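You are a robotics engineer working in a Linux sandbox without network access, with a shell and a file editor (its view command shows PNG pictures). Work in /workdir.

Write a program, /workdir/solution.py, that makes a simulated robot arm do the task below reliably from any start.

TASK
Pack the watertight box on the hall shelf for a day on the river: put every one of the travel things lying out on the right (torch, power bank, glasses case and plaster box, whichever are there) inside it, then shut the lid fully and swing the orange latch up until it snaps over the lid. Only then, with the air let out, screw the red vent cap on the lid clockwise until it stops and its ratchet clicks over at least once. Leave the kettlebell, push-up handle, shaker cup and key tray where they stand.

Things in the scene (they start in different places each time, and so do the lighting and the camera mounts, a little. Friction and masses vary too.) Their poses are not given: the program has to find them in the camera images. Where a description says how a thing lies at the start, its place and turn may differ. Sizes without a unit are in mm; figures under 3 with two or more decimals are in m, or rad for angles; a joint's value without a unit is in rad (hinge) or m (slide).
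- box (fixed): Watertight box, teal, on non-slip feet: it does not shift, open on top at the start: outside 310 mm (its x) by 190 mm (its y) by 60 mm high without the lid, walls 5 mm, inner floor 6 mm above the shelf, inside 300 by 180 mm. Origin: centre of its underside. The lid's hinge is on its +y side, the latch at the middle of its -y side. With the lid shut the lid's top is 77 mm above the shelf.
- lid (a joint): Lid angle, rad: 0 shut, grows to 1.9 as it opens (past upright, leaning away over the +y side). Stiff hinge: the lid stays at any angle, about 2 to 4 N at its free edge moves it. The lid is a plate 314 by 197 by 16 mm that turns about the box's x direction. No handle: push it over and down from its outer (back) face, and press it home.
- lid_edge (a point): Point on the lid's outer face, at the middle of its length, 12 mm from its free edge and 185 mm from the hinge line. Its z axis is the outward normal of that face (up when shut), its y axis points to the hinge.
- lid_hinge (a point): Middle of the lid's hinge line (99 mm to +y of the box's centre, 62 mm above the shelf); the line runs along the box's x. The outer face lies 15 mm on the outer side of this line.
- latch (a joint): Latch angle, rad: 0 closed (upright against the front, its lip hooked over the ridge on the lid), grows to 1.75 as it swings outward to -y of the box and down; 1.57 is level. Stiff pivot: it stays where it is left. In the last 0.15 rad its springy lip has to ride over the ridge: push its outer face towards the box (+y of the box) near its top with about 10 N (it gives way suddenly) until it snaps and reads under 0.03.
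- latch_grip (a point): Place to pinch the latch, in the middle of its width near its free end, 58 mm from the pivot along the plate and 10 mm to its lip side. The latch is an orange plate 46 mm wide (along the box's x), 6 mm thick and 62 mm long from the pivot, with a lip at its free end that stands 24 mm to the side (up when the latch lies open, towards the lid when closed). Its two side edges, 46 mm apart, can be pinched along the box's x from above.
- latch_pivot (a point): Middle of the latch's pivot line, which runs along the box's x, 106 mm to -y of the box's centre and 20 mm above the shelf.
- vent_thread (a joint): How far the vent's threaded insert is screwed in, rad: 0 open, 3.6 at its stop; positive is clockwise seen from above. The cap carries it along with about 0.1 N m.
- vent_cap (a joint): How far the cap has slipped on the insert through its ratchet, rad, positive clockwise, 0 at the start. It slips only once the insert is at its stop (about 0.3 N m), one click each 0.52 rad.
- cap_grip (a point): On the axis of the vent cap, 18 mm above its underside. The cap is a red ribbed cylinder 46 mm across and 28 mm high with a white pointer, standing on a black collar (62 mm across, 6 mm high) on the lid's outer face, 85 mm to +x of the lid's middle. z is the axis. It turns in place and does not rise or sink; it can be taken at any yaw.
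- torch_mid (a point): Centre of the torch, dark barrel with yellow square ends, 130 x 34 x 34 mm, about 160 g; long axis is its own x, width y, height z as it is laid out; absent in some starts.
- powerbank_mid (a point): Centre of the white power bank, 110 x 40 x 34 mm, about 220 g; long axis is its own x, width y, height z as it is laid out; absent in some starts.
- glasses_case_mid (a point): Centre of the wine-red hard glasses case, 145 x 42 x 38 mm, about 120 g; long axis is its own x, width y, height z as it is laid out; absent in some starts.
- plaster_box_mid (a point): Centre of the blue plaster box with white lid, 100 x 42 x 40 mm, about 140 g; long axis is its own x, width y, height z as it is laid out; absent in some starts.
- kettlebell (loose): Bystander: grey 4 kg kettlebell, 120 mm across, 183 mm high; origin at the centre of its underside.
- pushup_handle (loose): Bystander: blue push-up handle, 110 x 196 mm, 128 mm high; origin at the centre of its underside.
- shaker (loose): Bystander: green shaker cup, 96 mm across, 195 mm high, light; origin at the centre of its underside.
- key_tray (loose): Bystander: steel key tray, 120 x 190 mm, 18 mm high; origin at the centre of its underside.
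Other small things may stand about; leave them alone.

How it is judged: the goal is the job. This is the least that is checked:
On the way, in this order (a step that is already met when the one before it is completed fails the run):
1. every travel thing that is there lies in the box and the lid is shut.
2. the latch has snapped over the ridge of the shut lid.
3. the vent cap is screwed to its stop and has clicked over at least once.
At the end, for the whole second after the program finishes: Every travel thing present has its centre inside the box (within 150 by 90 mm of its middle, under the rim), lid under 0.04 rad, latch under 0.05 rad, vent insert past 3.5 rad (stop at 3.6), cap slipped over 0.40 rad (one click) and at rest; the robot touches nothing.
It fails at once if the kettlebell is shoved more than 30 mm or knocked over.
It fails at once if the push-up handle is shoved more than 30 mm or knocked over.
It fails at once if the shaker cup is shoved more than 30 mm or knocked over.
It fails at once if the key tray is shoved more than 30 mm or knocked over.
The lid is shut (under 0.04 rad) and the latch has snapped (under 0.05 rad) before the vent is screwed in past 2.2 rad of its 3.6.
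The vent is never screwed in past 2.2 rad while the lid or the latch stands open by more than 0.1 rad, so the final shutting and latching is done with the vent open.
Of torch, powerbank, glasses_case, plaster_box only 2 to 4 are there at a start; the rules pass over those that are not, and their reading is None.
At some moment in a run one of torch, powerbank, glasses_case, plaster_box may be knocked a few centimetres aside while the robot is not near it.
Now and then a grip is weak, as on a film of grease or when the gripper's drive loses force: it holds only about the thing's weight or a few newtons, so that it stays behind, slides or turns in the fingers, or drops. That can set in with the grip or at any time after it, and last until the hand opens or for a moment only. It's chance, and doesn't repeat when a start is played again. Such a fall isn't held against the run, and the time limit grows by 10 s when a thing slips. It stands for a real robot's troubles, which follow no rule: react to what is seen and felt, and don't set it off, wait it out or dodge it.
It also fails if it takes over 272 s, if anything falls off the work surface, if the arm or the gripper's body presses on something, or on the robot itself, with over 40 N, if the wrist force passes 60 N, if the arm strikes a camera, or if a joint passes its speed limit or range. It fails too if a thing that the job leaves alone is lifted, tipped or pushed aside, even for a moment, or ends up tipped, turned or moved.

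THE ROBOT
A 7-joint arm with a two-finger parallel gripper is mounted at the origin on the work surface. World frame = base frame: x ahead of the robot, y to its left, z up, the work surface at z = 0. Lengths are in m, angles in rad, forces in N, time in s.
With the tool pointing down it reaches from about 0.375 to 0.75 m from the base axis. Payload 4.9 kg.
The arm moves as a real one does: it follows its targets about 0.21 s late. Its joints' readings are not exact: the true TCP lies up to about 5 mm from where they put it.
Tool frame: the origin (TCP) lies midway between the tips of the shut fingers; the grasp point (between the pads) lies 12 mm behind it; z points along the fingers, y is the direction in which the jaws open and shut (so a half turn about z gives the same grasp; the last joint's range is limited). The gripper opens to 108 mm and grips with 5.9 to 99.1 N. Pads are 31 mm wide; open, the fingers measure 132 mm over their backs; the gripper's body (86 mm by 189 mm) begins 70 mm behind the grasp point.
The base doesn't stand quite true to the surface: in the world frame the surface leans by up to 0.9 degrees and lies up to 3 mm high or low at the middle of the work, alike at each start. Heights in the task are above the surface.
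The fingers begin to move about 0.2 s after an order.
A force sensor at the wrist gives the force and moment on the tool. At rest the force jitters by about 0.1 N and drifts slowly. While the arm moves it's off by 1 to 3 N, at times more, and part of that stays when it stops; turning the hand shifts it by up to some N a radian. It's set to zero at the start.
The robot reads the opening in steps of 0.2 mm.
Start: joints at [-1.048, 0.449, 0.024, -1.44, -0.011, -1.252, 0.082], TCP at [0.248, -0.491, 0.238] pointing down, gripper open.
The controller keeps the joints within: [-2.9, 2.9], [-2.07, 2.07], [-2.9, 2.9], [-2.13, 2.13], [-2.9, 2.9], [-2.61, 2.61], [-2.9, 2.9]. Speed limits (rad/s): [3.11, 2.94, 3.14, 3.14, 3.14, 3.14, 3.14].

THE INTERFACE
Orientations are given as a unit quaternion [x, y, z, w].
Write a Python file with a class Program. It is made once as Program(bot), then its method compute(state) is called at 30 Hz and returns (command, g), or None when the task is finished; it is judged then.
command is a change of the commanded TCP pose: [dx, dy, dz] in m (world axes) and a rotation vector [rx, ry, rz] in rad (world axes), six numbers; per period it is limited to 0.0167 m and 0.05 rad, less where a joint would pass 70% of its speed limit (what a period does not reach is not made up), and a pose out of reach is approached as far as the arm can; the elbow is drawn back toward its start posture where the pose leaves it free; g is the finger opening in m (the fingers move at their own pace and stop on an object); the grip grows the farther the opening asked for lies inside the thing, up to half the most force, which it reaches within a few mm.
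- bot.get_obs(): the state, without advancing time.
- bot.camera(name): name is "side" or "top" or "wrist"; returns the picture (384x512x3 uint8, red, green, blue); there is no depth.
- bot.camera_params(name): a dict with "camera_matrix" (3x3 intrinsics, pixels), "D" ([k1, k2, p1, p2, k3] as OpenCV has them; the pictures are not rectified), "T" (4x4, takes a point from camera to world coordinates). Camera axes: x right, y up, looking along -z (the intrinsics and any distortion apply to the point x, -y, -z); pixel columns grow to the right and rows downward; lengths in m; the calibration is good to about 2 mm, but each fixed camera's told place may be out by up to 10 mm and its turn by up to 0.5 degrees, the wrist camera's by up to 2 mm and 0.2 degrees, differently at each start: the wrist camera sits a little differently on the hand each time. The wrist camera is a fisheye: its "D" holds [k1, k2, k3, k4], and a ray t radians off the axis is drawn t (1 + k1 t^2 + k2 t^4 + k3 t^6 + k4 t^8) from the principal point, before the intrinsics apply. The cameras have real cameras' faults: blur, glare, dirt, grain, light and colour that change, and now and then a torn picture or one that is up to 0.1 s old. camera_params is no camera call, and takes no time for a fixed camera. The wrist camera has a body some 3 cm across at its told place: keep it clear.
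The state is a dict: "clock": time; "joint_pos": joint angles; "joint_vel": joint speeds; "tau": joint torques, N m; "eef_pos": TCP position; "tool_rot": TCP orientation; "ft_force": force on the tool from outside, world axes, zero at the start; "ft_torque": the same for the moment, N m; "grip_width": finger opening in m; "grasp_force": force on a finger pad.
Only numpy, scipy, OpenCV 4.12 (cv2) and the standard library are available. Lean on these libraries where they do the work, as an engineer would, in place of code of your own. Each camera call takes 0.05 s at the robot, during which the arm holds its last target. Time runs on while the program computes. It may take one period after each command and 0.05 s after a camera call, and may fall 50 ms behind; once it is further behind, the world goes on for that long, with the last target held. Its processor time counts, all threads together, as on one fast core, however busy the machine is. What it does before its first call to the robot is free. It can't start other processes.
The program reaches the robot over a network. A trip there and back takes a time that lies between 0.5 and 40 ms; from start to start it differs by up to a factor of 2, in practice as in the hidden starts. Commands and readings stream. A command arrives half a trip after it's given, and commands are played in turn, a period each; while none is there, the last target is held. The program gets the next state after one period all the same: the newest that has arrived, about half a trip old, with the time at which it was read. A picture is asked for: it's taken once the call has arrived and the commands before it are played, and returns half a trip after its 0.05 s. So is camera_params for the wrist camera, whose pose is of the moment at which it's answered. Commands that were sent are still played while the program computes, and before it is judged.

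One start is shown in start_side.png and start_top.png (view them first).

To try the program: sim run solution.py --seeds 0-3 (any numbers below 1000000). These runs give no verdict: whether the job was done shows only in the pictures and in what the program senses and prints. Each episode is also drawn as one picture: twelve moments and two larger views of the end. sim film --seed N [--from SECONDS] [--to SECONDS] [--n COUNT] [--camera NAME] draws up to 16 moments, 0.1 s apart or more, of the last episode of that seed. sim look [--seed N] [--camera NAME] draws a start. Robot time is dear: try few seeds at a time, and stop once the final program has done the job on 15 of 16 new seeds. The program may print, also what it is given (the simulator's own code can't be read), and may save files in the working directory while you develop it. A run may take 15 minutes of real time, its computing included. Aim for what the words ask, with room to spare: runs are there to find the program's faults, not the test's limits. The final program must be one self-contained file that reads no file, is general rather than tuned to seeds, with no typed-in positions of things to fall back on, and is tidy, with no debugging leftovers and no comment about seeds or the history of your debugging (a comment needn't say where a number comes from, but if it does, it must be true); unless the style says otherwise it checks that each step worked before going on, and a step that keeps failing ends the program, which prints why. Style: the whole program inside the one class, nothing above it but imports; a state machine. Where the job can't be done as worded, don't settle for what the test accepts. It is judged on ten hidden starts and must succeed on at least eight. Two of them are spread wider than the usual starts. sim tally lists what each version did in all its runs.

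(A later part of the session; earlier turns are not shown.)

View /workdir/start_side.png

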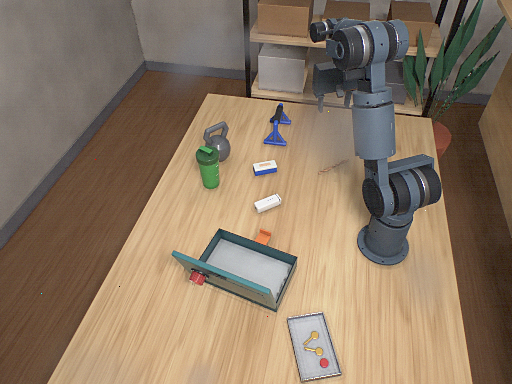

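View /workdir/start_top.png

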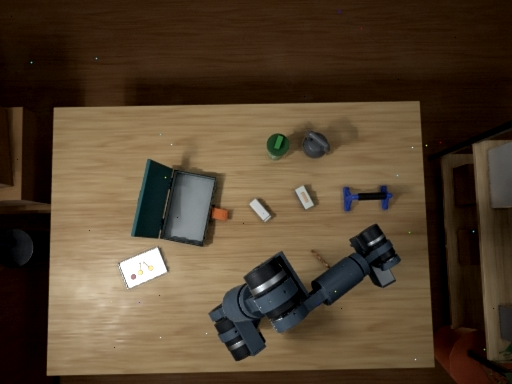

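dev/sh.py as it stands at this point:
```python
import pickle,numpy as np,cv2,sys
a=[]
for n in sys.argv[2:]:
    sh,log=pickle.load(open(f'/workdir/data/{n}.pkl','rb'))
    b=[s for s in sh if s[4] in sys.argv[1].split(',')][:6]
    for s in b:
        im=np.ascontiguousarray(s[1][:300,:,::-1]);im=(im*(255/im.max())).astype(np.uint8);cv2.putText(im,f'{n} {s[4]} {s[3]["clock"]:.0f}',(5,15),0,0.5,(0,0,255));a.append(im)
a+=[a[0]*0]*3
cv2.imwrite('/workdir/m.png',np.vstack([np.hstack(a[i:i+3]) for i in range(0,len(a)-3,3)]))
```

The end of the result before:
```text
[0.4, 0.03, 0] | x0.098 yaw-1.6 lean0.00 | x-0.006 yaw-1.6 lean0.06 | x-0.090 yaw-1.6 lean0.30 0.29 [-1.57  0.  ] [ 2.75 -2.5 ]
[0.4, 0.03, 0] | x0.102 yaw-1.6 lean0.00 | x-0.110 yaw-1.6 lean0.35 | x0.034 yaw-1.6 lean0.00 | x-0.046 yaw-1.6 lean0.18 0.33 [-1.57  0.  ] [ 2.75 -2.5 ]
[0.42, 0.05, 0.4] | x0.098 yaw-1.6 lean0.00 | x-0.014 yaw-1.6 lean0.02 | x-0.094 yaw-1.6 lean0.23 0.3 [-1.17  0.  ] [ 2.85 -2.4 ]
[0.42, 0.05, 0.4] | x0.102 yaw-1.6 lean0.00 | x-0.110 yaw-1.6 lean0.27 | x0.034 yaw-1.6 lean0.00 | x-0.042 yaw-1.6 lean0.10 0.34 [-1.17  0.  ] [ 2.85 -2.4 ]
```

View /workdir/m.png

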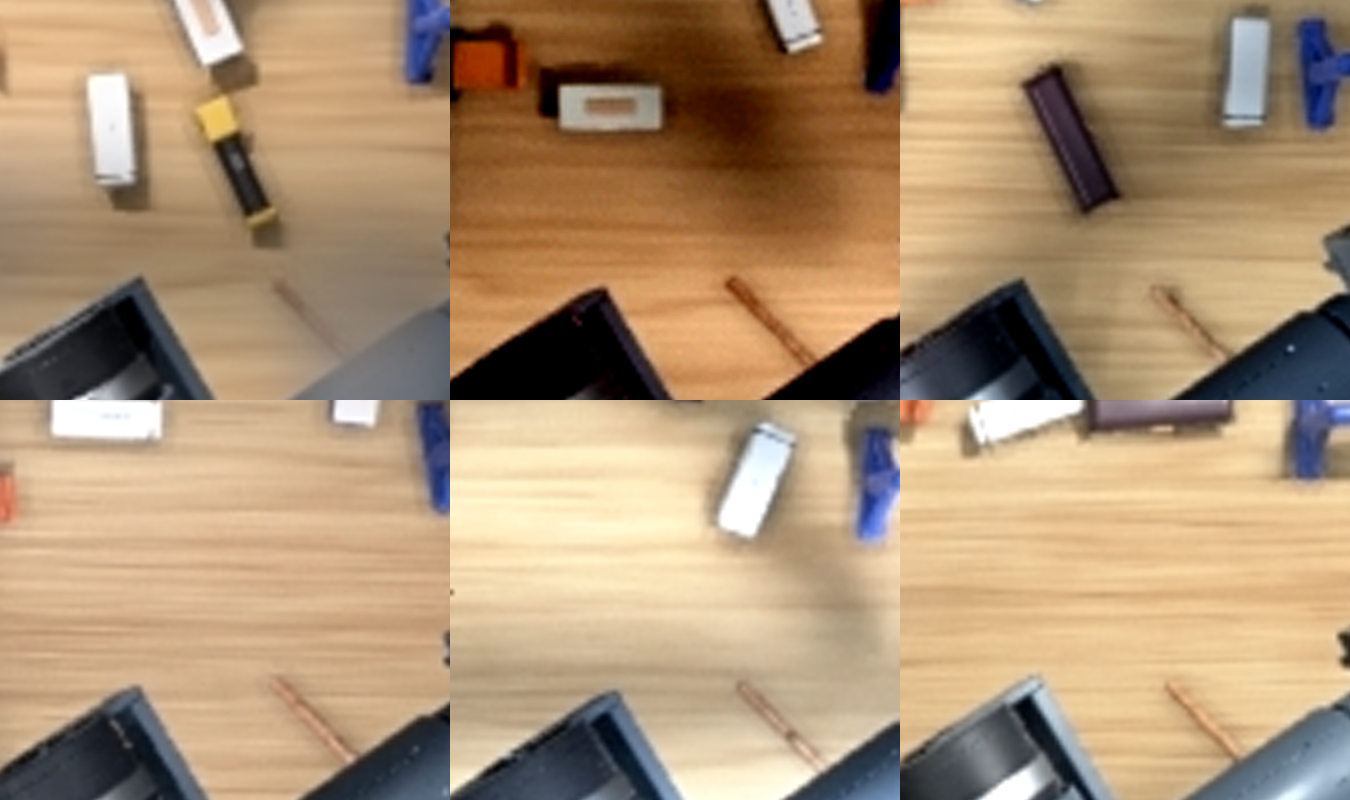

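```bash
cd /workdir; time sim run solution.py --seeds 100-105
```

```text
seed 100: ran (137.97 s, 4.3 s of it while the program computed)
  peaks (forces smoothed over 0.04 s; joint_speed as a share of its limit): {'wrist_N': 24.06, 'joint_speed': 0.55}
  printed:
    Trying again: the glasses case has moved.
    The glasses case is in the box.
    The torch is in the box.
    The power bank is in the box.
    The box is packed, shut and latched, and the vent is screwed in.
seed 101: ran (141.46 s, 3.87 s of it while the program computed)
  peaks (forces smoothed over 0.04 s; joint_speed as a share of its limit): {'wrist_N': 23.83, 'joint_speed': 0.53}
  printed:
    The plaster box is in the box.
    The power bank is in the box.
    Trying again: the torch has moved.
    The torch is in the box.
    The box is packed, shut and latched, and the vent is screwed in.
seed 102: ran (116.25 s, 3.13 s of it while the program computed)
  peaks (forces smoothed over 0.04 s; joint_speed as a share of its limit): {'wrist_N': 26.49, 'joint_speed': 0.58}
  printed:
    The torch is in the box.
    The power bank is in the box.
    The box is packed, shut and latched, and the vent is screwed in.
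seed 103: ran (133.02 s, 3.88 s of it while the program computed)
  peaks (forces smoothed over 0.04 s; joint_speed as a share of its limit): {'wrist_N': 35.68, 'joint_speed': 0.69}
  printed:
    The glasses case is in the box.
    Trying again: the plaster box has moved.
    The plaster box is in the box.
    Trying again: a faint sighting was no travel thing.
    The box is packed, shut and latched, and the vent is screwed in.
seed 104: ran (114.18 s, 2.76 s of it while the program computed)
  peaks (forces smoothed over 0.04 s; joint_speed as a share of its limit): {'wrist_N': 23.83, 'joint_speed': 0.57}
  printed:
    The glasses case is in the box.
    Trying again: the torch has moved.
    The torch is in the box.
    The box is packed, shut and latched, and the vent is screwed in.
seed 105: ran (112.56 s, 2.87 s of it while the program computed)
  peaks (forces smoothed over 0.04 s; joint_speed as a share of its limit): {'wrist_N': 26.75, 'joint_speed': 0.54}
  printed:
    The torch is in the box.
    The power bank is in the box.
    The box is packed, shut and latched, and the vent is screwed in.
seed 100 drawn, picture: /workdir/pics/film_38_100.png
seed 101 drawn, picture: /workdir/pics/film_38_101.png
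seed 102 drawn, picture: /workdir/pics/film_38_102.png
seed 103 drawn, picture: /workdir/pics/film_38_103.png
seed 104 drawn, picture: /workdir/pics/film_38_104.png
seed 105 drawn, picture: /workdir/pics/film_38_105.png
6 run

real	3m54.725s
user	0m0.032s
sys	0m0.000s
```

```bash
cd /workdir; cat > dev/ends.py <<'E'
import sys,glob,cv2,numpy as np,os
a=[]
for s in sys.argv[1:]:
    f=max(glob.glob(f'/workdir/pics/film_*_{s}.png'),key=os.path.getmtime);im=cv2.imread(f)
    x=np.hstack([im[675:1000,100:500],im[760:1085,680:1130]]).copy();cv2.putText(x,s,(5,22),0,0.8,(0,0,255),2);a.append(x)
if len(a)%2:a.append(a[0]*0)
cv2.imwrite('/workdir/m.png',np.vstack([np.hstack(a[i:i+2]) for i in range(0,len(a),2)]))
E
python3 dev/ends.py 100 101 102 103 104 105; sim tally | tail -3
```

View /workdir/m.png

```text
version 9, dev/run.py: 1 runs, on seeds 29; peak wrist force 28 N, highest fall 77 mm, largest shift of a thing to be left alone 0 mm
version 10, dev/run.py: 1 runs, on seeds 20; peak wrist force 26 N, highest fall 92 mm, largest shift of a thing to be left alone 0 mm
version 11, solution.py as it stands: 6 runs, on seeds 100-105; peak wrist force 36 N, highest fall 0 mm, largest shift of a thing to be left alone 0 mm
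```

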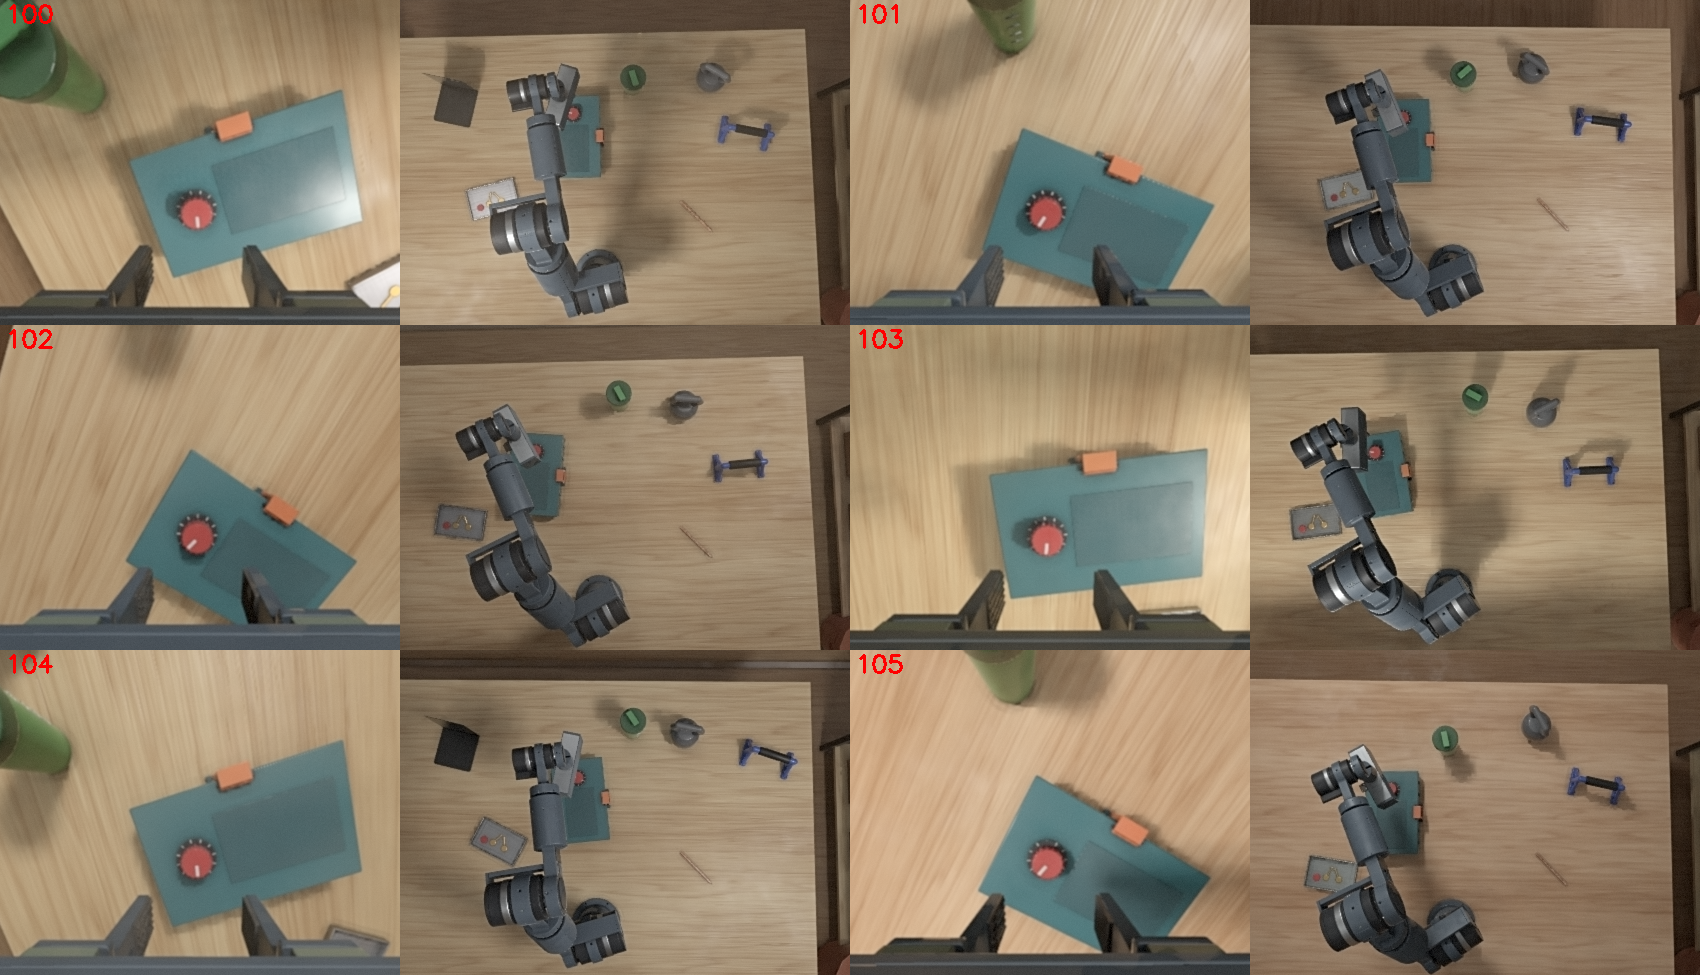

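```bash
cd /workdir; python3 - <<'E'
import pickle,numpy as np
np.set_printoptions(precision=4,suppress=True,linewidth=200)
for n in ('r1','r13','r24','i20'):
    _,log=pickle.load(open(f'data/{n}.pkl','rb'));F=np.array([np.linalg.norm(l[0]['ft_force']) for l in log])
    print(n,[(round(log[i][0]['clock'],1),log[i][3],round(float(F[i]))) for i in range(9,len(F)-9) if F[i]>12 and F[i]==F[i-9:i+10].max()])
_,log=pickle.load(open('data/r1.pkl','rb'));F=np.array([np.linalg.norm(l[0]['ft_force']) for l in log]);i=F.argmax()
for l in log[i-12:i+6]:print(l[1][:3],l[0]['eef_pos'],l[0]['ft_force'])
E
sed -n '450,$p' solution.py; awk 'length>130' solution.py | wc -l
```

```text
r1 [(111.9, 'shut_lid', 15), (123.8, 'raise_latch', 36), (134.3, 'snap_latch', 22)]
r13 [(46.3, 'place', 19), (71.5, 'place', 15), (94.8, 'shut_lid', 16), (116.7, 'snap_latch', 25)]
r24 [(44.5, 'place', 22), (68.8, 'place', 14), (92.5, 'shut_lid', 15), (115.3, 'snap_latch', 25)]
i20 [(99.8, 'shut_lid', 15), (131.8, 'snap_latch', 26)]
[ 0.5819 -0.0671  0.0639] [ 0.5823 -0.0724  0.0599] [  0.4891   4.7029 -30.5005]
[ 0.5818 -0.0662  0.0641] [ 0.5822 -0.0716  0.0603] [  0.6637   5.0037 -31.3039]
[ 0.5818 -0.0652  0.0643] [ 0.5821 -0.0708  0.0608] [  0.9326   4.8507 -32.1483]
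[ 0.5818 -0.0652  0.0642] [ 0.5821 -0.0701  0.0612] [  0.599    4.3057 -32.7754]
[ 0.5818 -0.0652  0.0641] [ 0.582  -0.0694  0.0617] [  0.8658   3.8126 -33.2092]
[ 0.5818 -0.0651  0.064 ] [ 0.582  -0.0686  0.0621] [  1.2278   3.6813 -33.261 ]
[ 0.5818 -0.0651  0.0639] [ 0.5819 -0.0679  0.0625] [  1.2278   2.8011 -33.6407]
[ 0.5818 -0.0651  0.0638] [ 0.5819 -0.0673  0.0629] [  1.6459   2.8917 -33.5614]
[ 0.5818 -0.0651  0.0637] [ 0.5818 -0.0669  0.0632] [  1.794    0.0934 -34.3703]
[ 0.5818 -0.0651  0.0636] [ 0.5818 -0.0667  0.0634] [  1.5995  -0.7818 -34.8109]
[ 0.5818 -0.0651  0.0635] [ 0.5818 -0.0666  0.0636] [  1.6573  -0.4608 -35.1265]
[ 0.5818 -0.0651  0.0635] [ 0.5818 -0.0666  0.0636] [  2.0916  -0.3107 -35.2155]
[ 0.5818 -0.0651  0.0635] [ 0.5817 -0.0665  0.0637] [  1.9171  -0.8909 -35.5199]
[ 0.5818 -0.0651  0.0635] [ 0.5817 -0.0664  0.0637] [  2.1353  -1.3109 -34.9436]
[ 0.5818 -0.0651  0.0635] [ 0.5817 -0.0664  0.0637] [  2.251   -1.0084 -34.4362]
[ 0.5818 -0.0651  0.0635] [ 0.5817 -0.0664  0.0637] [  2.1344  -1.7357 -34.1343]
[ 0.5818 -0.0651  0.0635] [ 0.5817 -0.0663  0.0637] [  2.5249  -1.5794 -34.2072]
[ 0.5818 -0.0651  0.0635] [ 0.5817 -0.0663  0.0637] [  2.4893  -1.7068 -34.4243]
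        first, last = self.cap_yaws(self.cap)
        self.opening = 0.07
        grip = np.r_[self.cap + (0, 0, self.LID_TOP + 0.013), first, 0, 0]
        yield from self.glide(grip + (0, 0, 0.04, 0, 0, 0), speed=0.2)
        yield from self.glide(grip, speed=0.04, limit=6)
        yield from self.settle()
        rest, rest_torque = self.force(), self.now["ft_torque"][2]
        yield from self.pinch(0.044, rest)
        torques, jumps, rate, clicked = [], [np.inf], 0.0, False
        while self.pose[3] > last and not (clicked and self.pose[3] < jumps[-1] - 0.1):
            rate = min(rate + 0.05, 0.7)
            yield from self.step(self.pose + self.give(rest) - (0, 0, 0, rate / self.RATE, 0, 0))
            torques.append(self.now["ft_torque"][2] - rest_torque)
            # The torque jumps up at the stop and again at each tooth of the ratchet.
            if len(torques) > 20 and torques[-1] > max(0.18, min(torques[-4:]) + 0.05) and self.pose[3] < jumps[-1] - 0.35:
                jumps.append(self.pose[3])
                clicked = len(jumps) > 3 and np.allclose(np.diff(jumps[-3:]), -0.52, atol=0.15)
        yield from self.wait(0.3)
        yield from self.set_fingers(0.07)
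        yield from self.rise(0.13)
        return "withdraw" if clicked else self.retry("screw", "the vent cap has not clicked", 3)

    def withdraw(self):
        yield from self.rise(self.HOVER)
        yield from self.settle()
        print("The box is packed, shut and latched, and the vent is screwed in.")
        return "end"

    # ---------------------------------------------------------------- planning

    def at_box(self, x, y, z, yaw, tilt_x=0.0, tilt_y=0.0):
        """Hand pose at a point of the box's frame, tilted about the box's axes."""
        return np.r_[self.placed([x, y, z], self.box.pose), yaw, self.turned([tilt_x, tilt_y, 0], self.box.pose[3])[:2]]

    def in_box(self, points):
        """World points in the box's frame."""
        return self.turned(points - self.box.pose[:3], -self.box.pose[3])

    def askew(self, thing):
        """0 for a thing that lies across the box, 1 for one that lies along it."""
        return abs(np.cos(thing.pose[3] - self.box.pose[3]))

    def yaws_within_range(self, position, yaws):
        """Those yaws of the hand that the last joint allows at a position."""
        straight = np.arctan2(position[1], position[0]) + 0.05
        return [yaw for yaw in yaws if abs(straight - yaw) < self.MAX_TWIST]

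    def box_yaws(self, x=0.0, y=0.0):
        """Yaws that put the jaws along the box, first the one with the camera away from the lid."""
        return self.yaws_within_range(self.placed([x, y, 0], self.box.pose), self.box.pose[3] + np.pi * np.array([-0.5, 0.5]))

    def latch_attitude(self):
        """The yaw and the least sideways lean that keep the hand clear of the bystanders at the latch."""
        points = self.points_of(self.bystanders, self.placed([0, -0.17, 0], self.box.pose), 0.25)

        def merit(attitude):
            yaw, lean = attitude
            poses = self.at_box(0, -0.165, 0.008, yaw, 0, lean), self.at_box(0, -0.125, 0.06, yaw, 0, lean), self.at_box(0, -0.185, 0.06, yaw, 0.2, lean)
            return min(0.015, *(self.room(pose, self.hand_boxes(0.07), points) for pose in poses)) - 0.02 * abs(lean)

        return max(((yaw, lean) for yaw in self.box_yaws(0, -0.11) for lean in np.linspace(-0.3, 0.3, 13)), key=merit)

    def cap_yaws(self, centre):
        """First and last yaw of the longest clockwise stroke that keeps the hand clear."""
        points = self.points_of(self.bystanders, centre)
        strokes = [[]]
        for yaw in self.yaws_within_range(centre, np.arange(4, -4, -0.05)):
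            if self.room(np.r_[centre[:2], self.LID_TOP + 0.013, yaw, 0, 0], self.hand_boxes(0.07), points) > 0.01:
                strokes[-1].append(yaw)
            else:
                strokes.append([])
        stroke = max(strokes, key=len) or self.box_yaws()[:1]
        return stroke[0], stroke[-1]

    def points_of(self, things, centre, radius=0.2):
        """The surface points of things that lie within a radius of a place."""
        points = np.vstack([np.empty((0, 3))] + [self.placed(p, t.pose) for t in things
                                                 for _, p, _ in self.models[t.name] + self.models.get(t.name + " bounds", [])])
        return points[np.linalg.norm(points[:, :2] - centre[:2], axis=1) < radius].astype(np.float32)

    def room(self, pose, boxes, points):
        """Distance from cuboids in the tool frame to the nearest point, negative if one is inside."""
        local = ((points - pose[:3]) @ self.rotation(pose).as_matrix()).astype(np.float32)
        beyond = np.maximum(boxes[:, None, 0::2] - local, local - boxes[:, None, 1::2])
        distance = np.linalg.norm(np.maximum(beyond, 0), axis=2) + np.minimum(beyond.max(2), 0)
        return distance.min(initial=1.0)

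    def plan_grasp(self, thing):
        """The grasp across a thing that best trades room for the hand against a square, central hold."""
        length, width, height = self.THINGS[thing.name]
        others = [t for t in self.loose + self.packed if t is not thing] + [self.box]
        near, off_limits = self.points_of(others, thing.pose, 0.15), self.points_of(self.bystanders, thing.pose)
        along = self.turned([1, 0, 0], thing.pose[3])
        yaws = self.yaws_within_range(thing.pose, thing.pose[3] + np.pi * np.arange(-4, 4))
        options = [(0.06 * roll ** 2 + 0.12 * abs(shift) + 0.4 * (0.011 - gap) + 0.0005 * abs(yaw - self.pose[3]), yaw, roll, shift, gap)
                   for yaw in yaws for roll in np.linspace(-0.36, 0.36, 9)
                   for shift in np.linspace(-1, 1, 9) * (length / 2 - 0.014) for gap in (0.011, 0.006)]
        best, enough = None, 0.015
        for cost, yaw, roll, shift, gap in sorted(options):
            if best and best.merit > enough - cost:
                break
            pose = np.r_[self.placed([shift, 0, height / 2], thing.pose), yaw, roll * along[:2]]
            dip = np.abs(self.rotation(pose).as_matrix()[2, :2]) @ (self.PAD, width / 2 + gap + 0.013)  # of the lower fingertip below the TCP
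            low = max(0.009 - dip, 0.004)                           # of that fingertip above the thing's underside
            depth = (height / 2 - low - dip) / np.cos(roll)         # of the TCP beyond the thing's middle
            pose[:3] += self.rotation(pose).apply([0, 0, depth])
            boxes = self.hand_boxes(width + 2 * gap)
            rooms = self.room(pose, boxes, off_limits), self.room(pose, boxes, near)
            merit = min(rooms[0], rooms[1] + 0.006, enough) - cost - max(dip - 0.018, 0) - (min(rooms) <= 0)
            if best is None or merit > best.merit:
                best = SimpleNamespace(pose=pose, opening=width + 2 * gap, room=min(rooms), merit=merit, dip=dip, low=low,
                                       depth=depth, shift=shift * np.cos(yaw - thing.pose[3]), turn=thing.pose[3] - yaw)
        return best

    def pose_in_hand(self, pose):
        """Pose of the held thing for an upright hand pose."""
        offset = [-self.grasp.shift, 0, self.grasp.depth - self.THINGS[self.thing.name][2] / 2]
        return np.r_[pose[:3] + self.turned(offset, pose[3]), pose[3] + self.grasp.turn, 0]

    def load_boxes(self, opening):
        """The hand and the thing in it as cuboids in the tool frame."""
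        length, width, height = self.THINGS[self.thing.name]
        centre = np.array([-self.grasp.shift, 0, -self.grasp.depth])
        half = np.array([length, max(width, height), height]) / 2
        return np.vstack([self.hand_boxes(opening), np.c_[centre - half, centre + half].ravel()], dtype=np.float32)

    def plan_slot(self):
        """Hand pose that stands the held thing across the box, or None if there is no room.

        The first thing goes to the far end and the others as far from the packed ones as they can,
        but the third of four goes as far from the robot as there is room, to leave some for the last.
        """
        z = self.FLOOR + self.THINGS[self.thing.name][2] / 2 - self.grasp.depth
        boxes = self.load_boxes(self.held + 0.008)
        fixed, off_limits = self.points_of([self.box], self.box.pose, 0.3), self.points_of(self.bystanders, self.box.pose, 0.35)
        packed = np.vstack([self.points_of(self.packed, self.box.pose), *self.felt])
        tight = len(self.packed) == 2 and self.count == 4
        margin, lean_cost = (0.009, 0.1) if self.count == 4 else (0.013, 1.0)
        best, best_merit = None, -np.inf
        for x in np.arange(0.114, -0.115, -0.004):
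            yaws = self.box_yaws(x)
            # With the camera on the lid's side the hand may have to lean away from the lid.
            for yaw, tilt in [(yaw, 0) for yaw in yaws] + [(yaws[-1], 0.14)]:
                pose = self.at_box(x, self.grasp.shift * np.sin(yaw - self.box.pose[3]), z, yaw, tilt)
                lean = np.arccos(np.clip(-self.rotation(pose).as_matrix()[2, 2], -1, 1))
                pose[2] += self.overhang(pose)
                near = fixed[np.linalg.norm(fixed[:, :2] - pose[:2], axis=1) < 0.14]
                spacing = self.room(pose, boxes, packed)
                room = min(spacing, self.room(pose, boxes, near), self.room(pose, boxes, off_limits) - 0.005)
                merit = 100 * min(room, margin) + (x if tight else spacing + 0.02 * x) - lean_cost * lean ** 2
                if room > 0.004 and merit > best_merit:
                    best, best_merit = pose, merit
                if room > margin:
                    break
        return best

    def overhang(self, pose):
        """How much lower a corner of the held thing hangs when the hand leans."""
        return np.abs(self.rotation(pose).as_matrix()[2, :2]) @ (self.THINGS[self.thing.name][0] / 2 + abs(self.grasp.shift), 0.02)

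    def neighbours(self):
        """The packed things that a knock could have brought into the slot."""
        return [thing for thing in self.packed if np.linalg.norm(thing.pose[:2] - self.slot[:2]) < 0.15]

    def plan_route(self, end):
        """Waypoints to a pose over the box: low, and straight in over its front, where there is room."""
        start = self.pose
        if start[2] > 0.2 or not self.thing.on_shelf:
            return [np.r_[end[:2], max(start[2], end[2]), end[3:]]]
        front = end + np.r_[self.turned([0, -0.18, 0], self.box.pose[3]), 0, 0, 0]
        inward = np.r_[start[:2] / np.linalg.norm(start[:2]), 0, 0, 0, 0]
        routes = [[front, end], [start - 0.08 * inward, front, end], [end], [start - 0.08 * inward, end],
                  [(start + end) / 2 - 0.1 * inward, end]]
        boxes = self.load_boxes(self.held)
        points = self.points_of(self.bystanders + [self.box], start, 1.0)
        points = points[points[:, 2] > 0.07]
        for route in routes:
            poses = np.vstack([np.linspace(a, b, 20) for a, b in zip([start] + route, route)])
            rooms = [self.room(p, boxes, points[np.linalg.norm(points[:, :2] - p[:2], axis=1) < 0.15]) for p in poses]
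            if min(rooms) > min(0.02, rooms[0] - 0.001, rooms[-1] - 0.001):
                return route
        return [np.r_[start[:2], 0.23, start[3:]], np.r_[end[:2], 0.23, end[3:]], end]

    # ---------------------------------------------------------------- motion

    def rotation(self, pose):
        """The hand's orientation; at the ends of the arm's reach it leans as much as the elbow needs."""
        upright = Rotation.from_euler("xz", [np.pi, pose[3]])
        tilt = np.r_[pose[4:], 0]
        wrist = pose[:3] + Rotation.from_rotvec(tilt).apply([0, 0, self.WRIST]) - (0, 0, self.SHOULDER)
        radius = np.hypot(*wrist[:2])
        short = np.clip(radius, *np.sqrt(np.maximum(np.square(self.REACH) - wrist[2] ** 2, 0))) - radius
        return Rotation.from_rotvec(tilt + np.cross([0, 0, 1], wrist) / radius * short / self.WRIST) * upright

    def force(self):
        return self.loads[:, :3].mean(0)

    def holding(self):
        return self.now["grasp_force"] > 1 or self.now["grip_width"] > self.opening + 0.002

    def step(self, pose):
        """Command one period's motion towards a hand pose."""
        self.pose = np.array(pose, float)
        move = self.pose[:3] - self.sent_pos
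        turn = (self.rotation(self.pose) * self.sent_rot.inv()).as_rotvec()
        move *= 0.016 / max(np.linalg.norm(move), 0.016)
        turn *= 0.045 / max(np.linalg.norm(turn), 0.045)
        self.sent_pos = self.sent_pos + move
        self.sent_rot = Rotation.from_rotvec(turn) * self.sent_rot
        yield np.r_[move, turn], self.opening

    def wait(self, seconds):
        for _ in range(round(seconds * self.RATE)):
            yield from self.step(self.pose)

    def settle(self):
        """Wait for the arm to stand still, and make up for any motion the controller left out."""
        for _ in range(2):
            yield from self.wait(0.3)
            for _ in range(20):
                if np.abs(self.now["joint_vel"]).max() < 0.015:
                    break
                yield from self.step(self.pose)
            position, rotation = np.array(self.now["eef_pos"]), Rotation.from_quat(self.now["tool_rot"])
< truncated lines 247-380 >
...0.013), 0.17),
                           *((None, tube((0.035 * s, 0, 0.095), (0.053 * s, 0, 0.165), 0.014), 0.13) for s in (-1, 1))],
            "kettlebell bounds": [(None, tube((0, 0, 0.12), (0, 0, 0.183), 0.055, 0.062, 0.06), 0.15)],
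            "torch": [("dark", tube((-0.057, 0, 0.017), (0.031, 0, 0.017), 0.013), 0.02),
                      ("yellow", block(0.031, 0.065, -0.017, 0.017, 0, 0.034), 0.025),
                      ("yellow", block(-0.065, -0.057, -0.017, 0.017, 0, 0.034), 0.025)],
            "glasses case": [("wine", np.vstack([block(-0.072, 0.072, -0.02, 0.02, 0.008, 0.028),
                                                 block(-0.068, 0.068, -0.012, 0.012, 0, 0.038)]), 0.025)],
            "power bank": [("white", np.vstack([block(-0.054, 0.054, -0.02, 0.02, 0.004, 0.03),
                                                block(-0.052, 0.052, -0.016, 0.016, 0, 0.034)]), 0.025)],
            "plaster box": [("white", block(-0.05, 0.05, -0.021, 0.021, 0, 0.04), 0.028)],
        }

    # ---------------------------------------------------------------- vision

    def look(self):
        """A wrist picture taken at rest: the median of three, against grain and torn frames."""
        yield from self.settle()
        rgb = np.median([self.bot.camera("wrist") for _ in range(3)], axis=0)
        return self.make_view(rgb, self.bot.camera_params("wrist"), self.now)

    def make_view(self, rgb, camera, state):
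        """A view has the camera, the picture's log colours, a mask of free pixels and the shelf's colour."""
        view = SimpleNamespace(K=np.array(camera["camera_matrix"]), D=np.array(camera["D"], float), T=np.array(camera["T"]))
        view.log = np.log(cv2.GaussianBlur(rgb.astype(np.float32), (0, 0), 0.7) + 8)
        view.free = np.ones(rgb.shape[:2], np.float32)
        tool = Rotation.from_quat(state["tool_rot"])
        hand = [(None, tool.apply(self.block(*box[:4], max(box[4], -0.15), box[5])) + state["eef_pos"], 0)
                for box in self.hand_boxes(state["grip_width"])[:5].astype(float)]
        self.hide([view], hand, np.zeros(5), 5)
        filled = np.where(view.free[..., None] > 0, rgb, np.median(rgb[view.free > 0], axis=0)).astype(np.uint8)
        background = cv2.medianBlur(cv2.resize(filled, None, fx=1 / 8, fy=1 / 8, interpolation=cv2.INTER_AREA), 17)
        view.relief = view.log - cv2.resize(np.log(np.float32(background) + 8), rgb.shape[1::-1])
        return view

    @staticmethod
    def pinhole(view, points):
        rays = (points - view.T[:3, 3]) @ view.T[:3, :3] * (1, -1, -1)
        return rays[:, :2] / np.maximum(rays[:, 2:], 1e-3)

    def project(self, view, points):
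        return cv2.fisheye.distortPoints(self.pinhole(view, points)[None], view.K, view.D)[0].astype(np.float32)

    @staticmethod
    def sample(image, pixels):
        return cv2.remap(image, pixels, None, cv2.INTER_LINEAR)

    def outline(self, view, points, pose, step):
        """Points in the thing's frame, about a step of pixels apart, around the outline of a convex part."""
        hull = cv2.convexHull(self.pinhole(view, self.placed(points, pose)).astype(np.float32), returnPoints=False)[:, 0]
        loop = points[np.r_[hull, hull[0]]]
        pixels = self.project(view, self.placed(loop, pose))
        length = np.r_[0, np.cumsum(np.linalg.norm(np.diff(pixels, axis=0), axis=1))]
        at = np.linspace(0, length[-1], max(8, int(length[-1] / step)), endpoint=False)
        return np.stack([np.interp(at, length, column) for column in loop.T], 1)

    def silhouette(self, view, points, pose):
        pixels = self.project(view, self.placed(self.outline(view, points, pose, 2), pose))
        return cv2.fillPoly(np.zeros(view.free.shape, np.uint8), [np.round(pixels).astype(np.int32)], 1)

    def hide(self, views, parts, pose, margin=4):
        """Take the pixels of a known thing out of all further searches."""
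        for view in views:
            mask = np.max([self.silhouette(view, points, pose) for _, points, _ in parts], axis=0)
            view.free = view.free * (1 - cv2.dilate(mask, np.ones((2 * margin + 1,) * 2)))

    def overhead(self, views, colour, grid, z):
        """How much each place of a level grid has the colour, over the views that see it."""
        points = np.c_[grid.reshape(-1, 2), np.full(grid[..., 0].size, z)]
        total, seen = 0, 0
        for view in views:
            pixels = self.project(view, points).reshape(grid.shape)
            free = self.sample(view.free, pixels)
            total = total + free * np.tanh(self.sample(view.relief, pixels) @ np.float32(self.COLOURS[colour]) / 2)
            seen = seen + free
        return total / np.maximum(seen, 1)

    def search(self, views, parts, region, yaws, count, z, cell=0.005):
        """Rough poses in the region (x0, x1, y0, y1) at which the thing's plan stands out most."""
        half = int(max(np.hypot(*p[:, :2].T).max() for _, p, _ in parts) / cell) + 4
        xs, ys = (np.arange(lo - half * cell, hi + half * cell, cell) for lo, hi in (region[:2], region[2:]))
        grid = np.stack(np.meshgrid(xs, ys), -1)
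        maps = {key: self.overhead(views, key[0], grid, z + key[1]) for key in {part[::2] for part in parts if part[0]}}
        plans = [cv2.convexHull(p[:, :2].astype(np.float32))[:, 0] / cell for _, p, _ in parts]
        scores = []
        for yaw in yaws:
            turn = np.array([[np.cos(yaw), np.sin(yaw)], [-np.sin(yaw), np.cos(yaw)]])
            masks = [cv2.fillConvexPoly(np.zeros((2 * half + 1,) * 2, np.uint8), np.int32((plan @ turn + half) * 16), 1, shift=4)
                     for plan in plans]
            outside, score = 1 - np.max(masks, axis=0), 0
            for key, image in maps.items():
                inner = np.max([mask for mask, part in zip(masks, parts) if part[::2] == key], axis=0)
                ring = cv2.dilate(inner, cv2.getStructuringElement(cv2.MORPH_ELLIPSE, (7, 7))) * outside
                kernel = np.float32(inner / inner.sum() - ring / max(ring.sum(), 1))
                score = score + cv2.matchTemplate(image, kernel, cv2.TM_CCORR) * np.sqrt(inner.sum())
            scores.append(score)
        best, best_yaw = np.max(scores, axis=0), np.argmax(scores, axis=0)
        poses = []
        for _ in range(count):
            col, row = cv2.minMaxLoc(best)[3]
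            poses.append(np.array([xs[col + half], ys[row + half], z, yaws[best_yaw[row, col]], 0]))
            cv2.circle(best, (col, row), round(0.02 / cell), -1e3, -1)
        return poses

    def edges(self, view, parts, pose, step):
        """The outline points of a thing that the view can see, their outward normals and their colours."""
        masks = [self.silhouette(view, points, pose) for _, points, _ in parts]
        covered, found = sum(masks), []
        for (colour, points, _), mask in zip(parts, masks):
            if colour:
                loop = self.outline(view, points, pose, step)
                pixels = self.project(view, self.placed(loop, pose))
                along = np.roll(pixels, -1, 0) - np.roll(pixels, 1, 0)
                normal = along[:, ::-1] * np.float32([1, -1]) / (np.linalg.norm(along, axis=1, keepdims=True) + 1e-6)
                outer = self.sample(view.free * (covered == mask), (pixels + 3 * normal)[None])[0]
                keep = outer * self.sample(view.free, (pixels - 3 * normal)[None])[0] > 0.9
                found.append((loop[keep], normal[keep], np.tile(self.COLOURS[colour], (keep.sum(), 1))))
        return [np.vstack(column) for column in zip(*found)]

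    def contrast(self, views, edges, poses, reach, gain=0.7):
        """For each pose the mean step in colour across the outline: near 1 if it is there all round."""
        steps = [np.zeros((len(poses), 12))]    # so that a barely visible outline scores low
        for view, (points, normal, colour) in zip(views, edges):
            if len(points):
                pixels = self.project(view, np.vstack([self.placed(points, pose) for pose in poses])).reshape(len(poses), -1, 2)
                step = self.sample(view.log, pixels - reach * normal) - self.sample(view.log, pixels + reach * normal)
                steps.append(np.tanh(gain * np.einsum("pnc,nc->pn", step, colour)))
        return np.hstack(steps).mean(1)

    def polish(self, views, parts, pose, unit, stride, reach=1.8):
        """The nearest best fit, moving the pose along the rows of unit; returns it and its contrast."""
        edges = [self.edges(view, parts, pose, 4) for view in views]
        start = np.zeros(len(unit))
        best = minimize(lambda d: -self.contrast(views, edges, [pose + d @ unit], reach)[0], start, method="Nelder-Mead",
                        options={"initial_simplex": np.vstack([start, stride * np.eye(len(unit))]), "xatol": 0.08 * stride, "fatol": 1})
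        return pose + best.x @ unit, -best.fun

    def fit(self, views, parts, pose):
        """Slide and turn the outline onto the pictures; returns the pose and its contrast."""
        size = max(np.hypot(*p[:, :2].T).max() for _, p, _ in parts)
        unit = 0.001 * np.diag([1, 1, 0, 1 / size, 0])[[0, 1, 3]]
        poses = pose + 3 * np.mgrid[-4:5, -4:5, -2:3].reshape(3, -1).T @ unit
        pose = poses[self.contrast(views, [self.edges(view, parts, pose, 9) for view in views], poses, 2.5).argmax()]
        return self.polish(views, parts, pose, unit, 2)

    def find(self, views, name, region, yaws, count):
        parts = self.models[name]
        fits = [self.fit(views, parts, pose) for pose in self.search(views, parts, region, yaws, count, self.level)]
        pose, score = max(fits, key=lambda fit: fit[1])
        return SimpleNamespace(name=name, pose=pose, score=score)

    def judge(self, views, name, pose, contrast):
        """A scored sighting of a travel thing. Both long sides have to show, however faintly."""
        edges = [self.edges(view, self.models[name], pose, 4) for view in views]
        halves = ([[column[side * edge[0][:, 1] > 0] for column in edge] for edge in edges] for side in (-1, 1))
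        weaker = min(self.contrast(views, half, [pose], 1.8, 2.5)[0] for half in halves)
        return SimpleNamespace(name=name, pose=pose, score=(contrast + weaker) / 2, on_shelf=True)

    def candidates(self, views, name, region, count, z):
        parts, yaws = self.models[name], np.arange(0, 2 * np.pi if name == "torch" else np.pi, 0.15)
        return [self.judge(views, name, *self.fit(views, parts, pose)) for pose in self.search(views, parts, region, yaws, count, z)]

    def find_things(self, views, region):
        """The travel things on the shelf, the clearest first, each kind and each place only once."""
        found = [thing for name in self.THINGS for thing in self.candidates(views, name, region, 6, self.level)]
        things = []
        for thing in sorted(found, key=lambda t: -t.score):
            taken = any(t.name == thing.name or len(self.points_of([t], thing.pose, 0.018)) for t in things)
            thing.sure = thing.score > 0.5
            worth_a_look = (thing.score > 0.33 and all(t.name != thing.name for t in self.packed)
                            and all(np.linalg.norm(place - thing.pose[:2]) > 0.05 for place in self.dismissed))
            if (thing.sure or worth_a_look) and np.hypot(*thing.pose[:2]) < 0.82 and not taken:
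                things.append(thing)
        return things

    def is_other(self, sighting, thing):
        """Whether a sighting is really of another known thing of the same colour."""
        return any(other is not thing and self.models[other.name][0][0] == self.models[thing.name][0][0]
                   and np.linalg.norm(other.pose[:3] - sighting.pose[:3]) < 0.028 for other in self.loose + self.packed)

    def sightings(self, view, thing):
        """Where a thing that lies flat may be now, near its last place and on the same side of the box's walls."""
        x, y = thing.pose[:2]
        z = self.level + (0 if thing.on_shelf else self.FLOOR)
        found = self.candidates([view], thing.name, (x - 0.07, x + 0.07, y - 0.07, y + 0.07), 4 if thing.on_shelf else 8, z)
        found.append(self.judge([view], thing.name, *self.fit([view], self.models[thing.name], np.r_[x, y, z, thing.pose[3], 0])))
        return [t for t in found if not self.is_other(t, thing) and (thing.on_shelf or self.lies_inside(t))]

    def lies_inside(self, thing):
        points = self.in_box(self.points_of([thing], thing.pose))
        return (np.abs(points) < (0.157, 0.105, self.RIM - 0.002)).all()

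    def follow(self, view, thing):
        """Update a thing's pose if the view shows it clearly."""
        def merit(sighting):
            change = sighting.pose - thing.pose
            return sighting.score - np.linalg.norm(change[:2]) - 0.15 * abs(np.sin(change[3]))

        best = max(self.sightings(view, thing), key=merit, default=None)
        if best and merit(best) > 0.3:
            thing.pose = best.pose

    def find_fallen(self, views, thing):
        """The best sighting of a thing around the box: flat on a floor, or clearly better at another height or slope."""
        parts, (x, y) = self.models[thing.name], self.box.pose[:2]
        region, unit = (x - 0.22, x + 0.22, y - 0.24, y + 0.12), 0.001 * np.diag([1, 1, 2, 15, 30])
        flat, raised = (self.candidates(views, thing.name, region, count, self.level + z) for z, count in ((0.004, 12), (0.04, 6)))
        starts = sorted(flat + raised, key=lambda t: self.is_other(t, thing) - t.score)[:4]
        for start in starts:
            for pitch in (-0.45, 0, 0.45):
                pose, _ = self.polish(views, parts, start.pose + (0, 0, 0, 0, pitch), unit, 5, 3)
                raised.append(self.judge(views, thing.name, *self.polish(views, parts, pose, unit, 2)))
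        for sighting in raised:
            sighting.score -= 0.06
        for sighting in flat + raised:
            sighting.score -= self.is_other(sighting, thing) + 0.3 * self.clashes(sighting)
        return max(flat + raised, key=lambda t: t.score)

    def clashes(self, thing):
        """Whether a thing would reach well into the shelf, a wall or a packed thing."""
        length, width, height = self.THINGS[thing.name]
        points = self.points_of([self.box] + self.packed, thing.pose, 0.09) - thing.pose[:3]
        local = points @ self.turned(np.eye(3), *thing.pose[3:]).T - (0, 0, height / 2)
        inside = (np.abs(local) < np.array([length, width, height]) / 2 - 0.007).all(1).any()
        return inside or self.points_of([thing], thing.pose)[:, 2].min() < self.level - 0.012

    def latch_angle(self, view):
        angles = np.arange(0.1, 1.8, 0.1)
        shapes = [[("orange", self.latch_shape(angle), 0)] for angle in angles]
        return angles[np.argmax([self.contrast([view], [self.edges(view, parts, self.box.pose, 4)], [self.box.pose], 3) for parts in shapes])]
12
```

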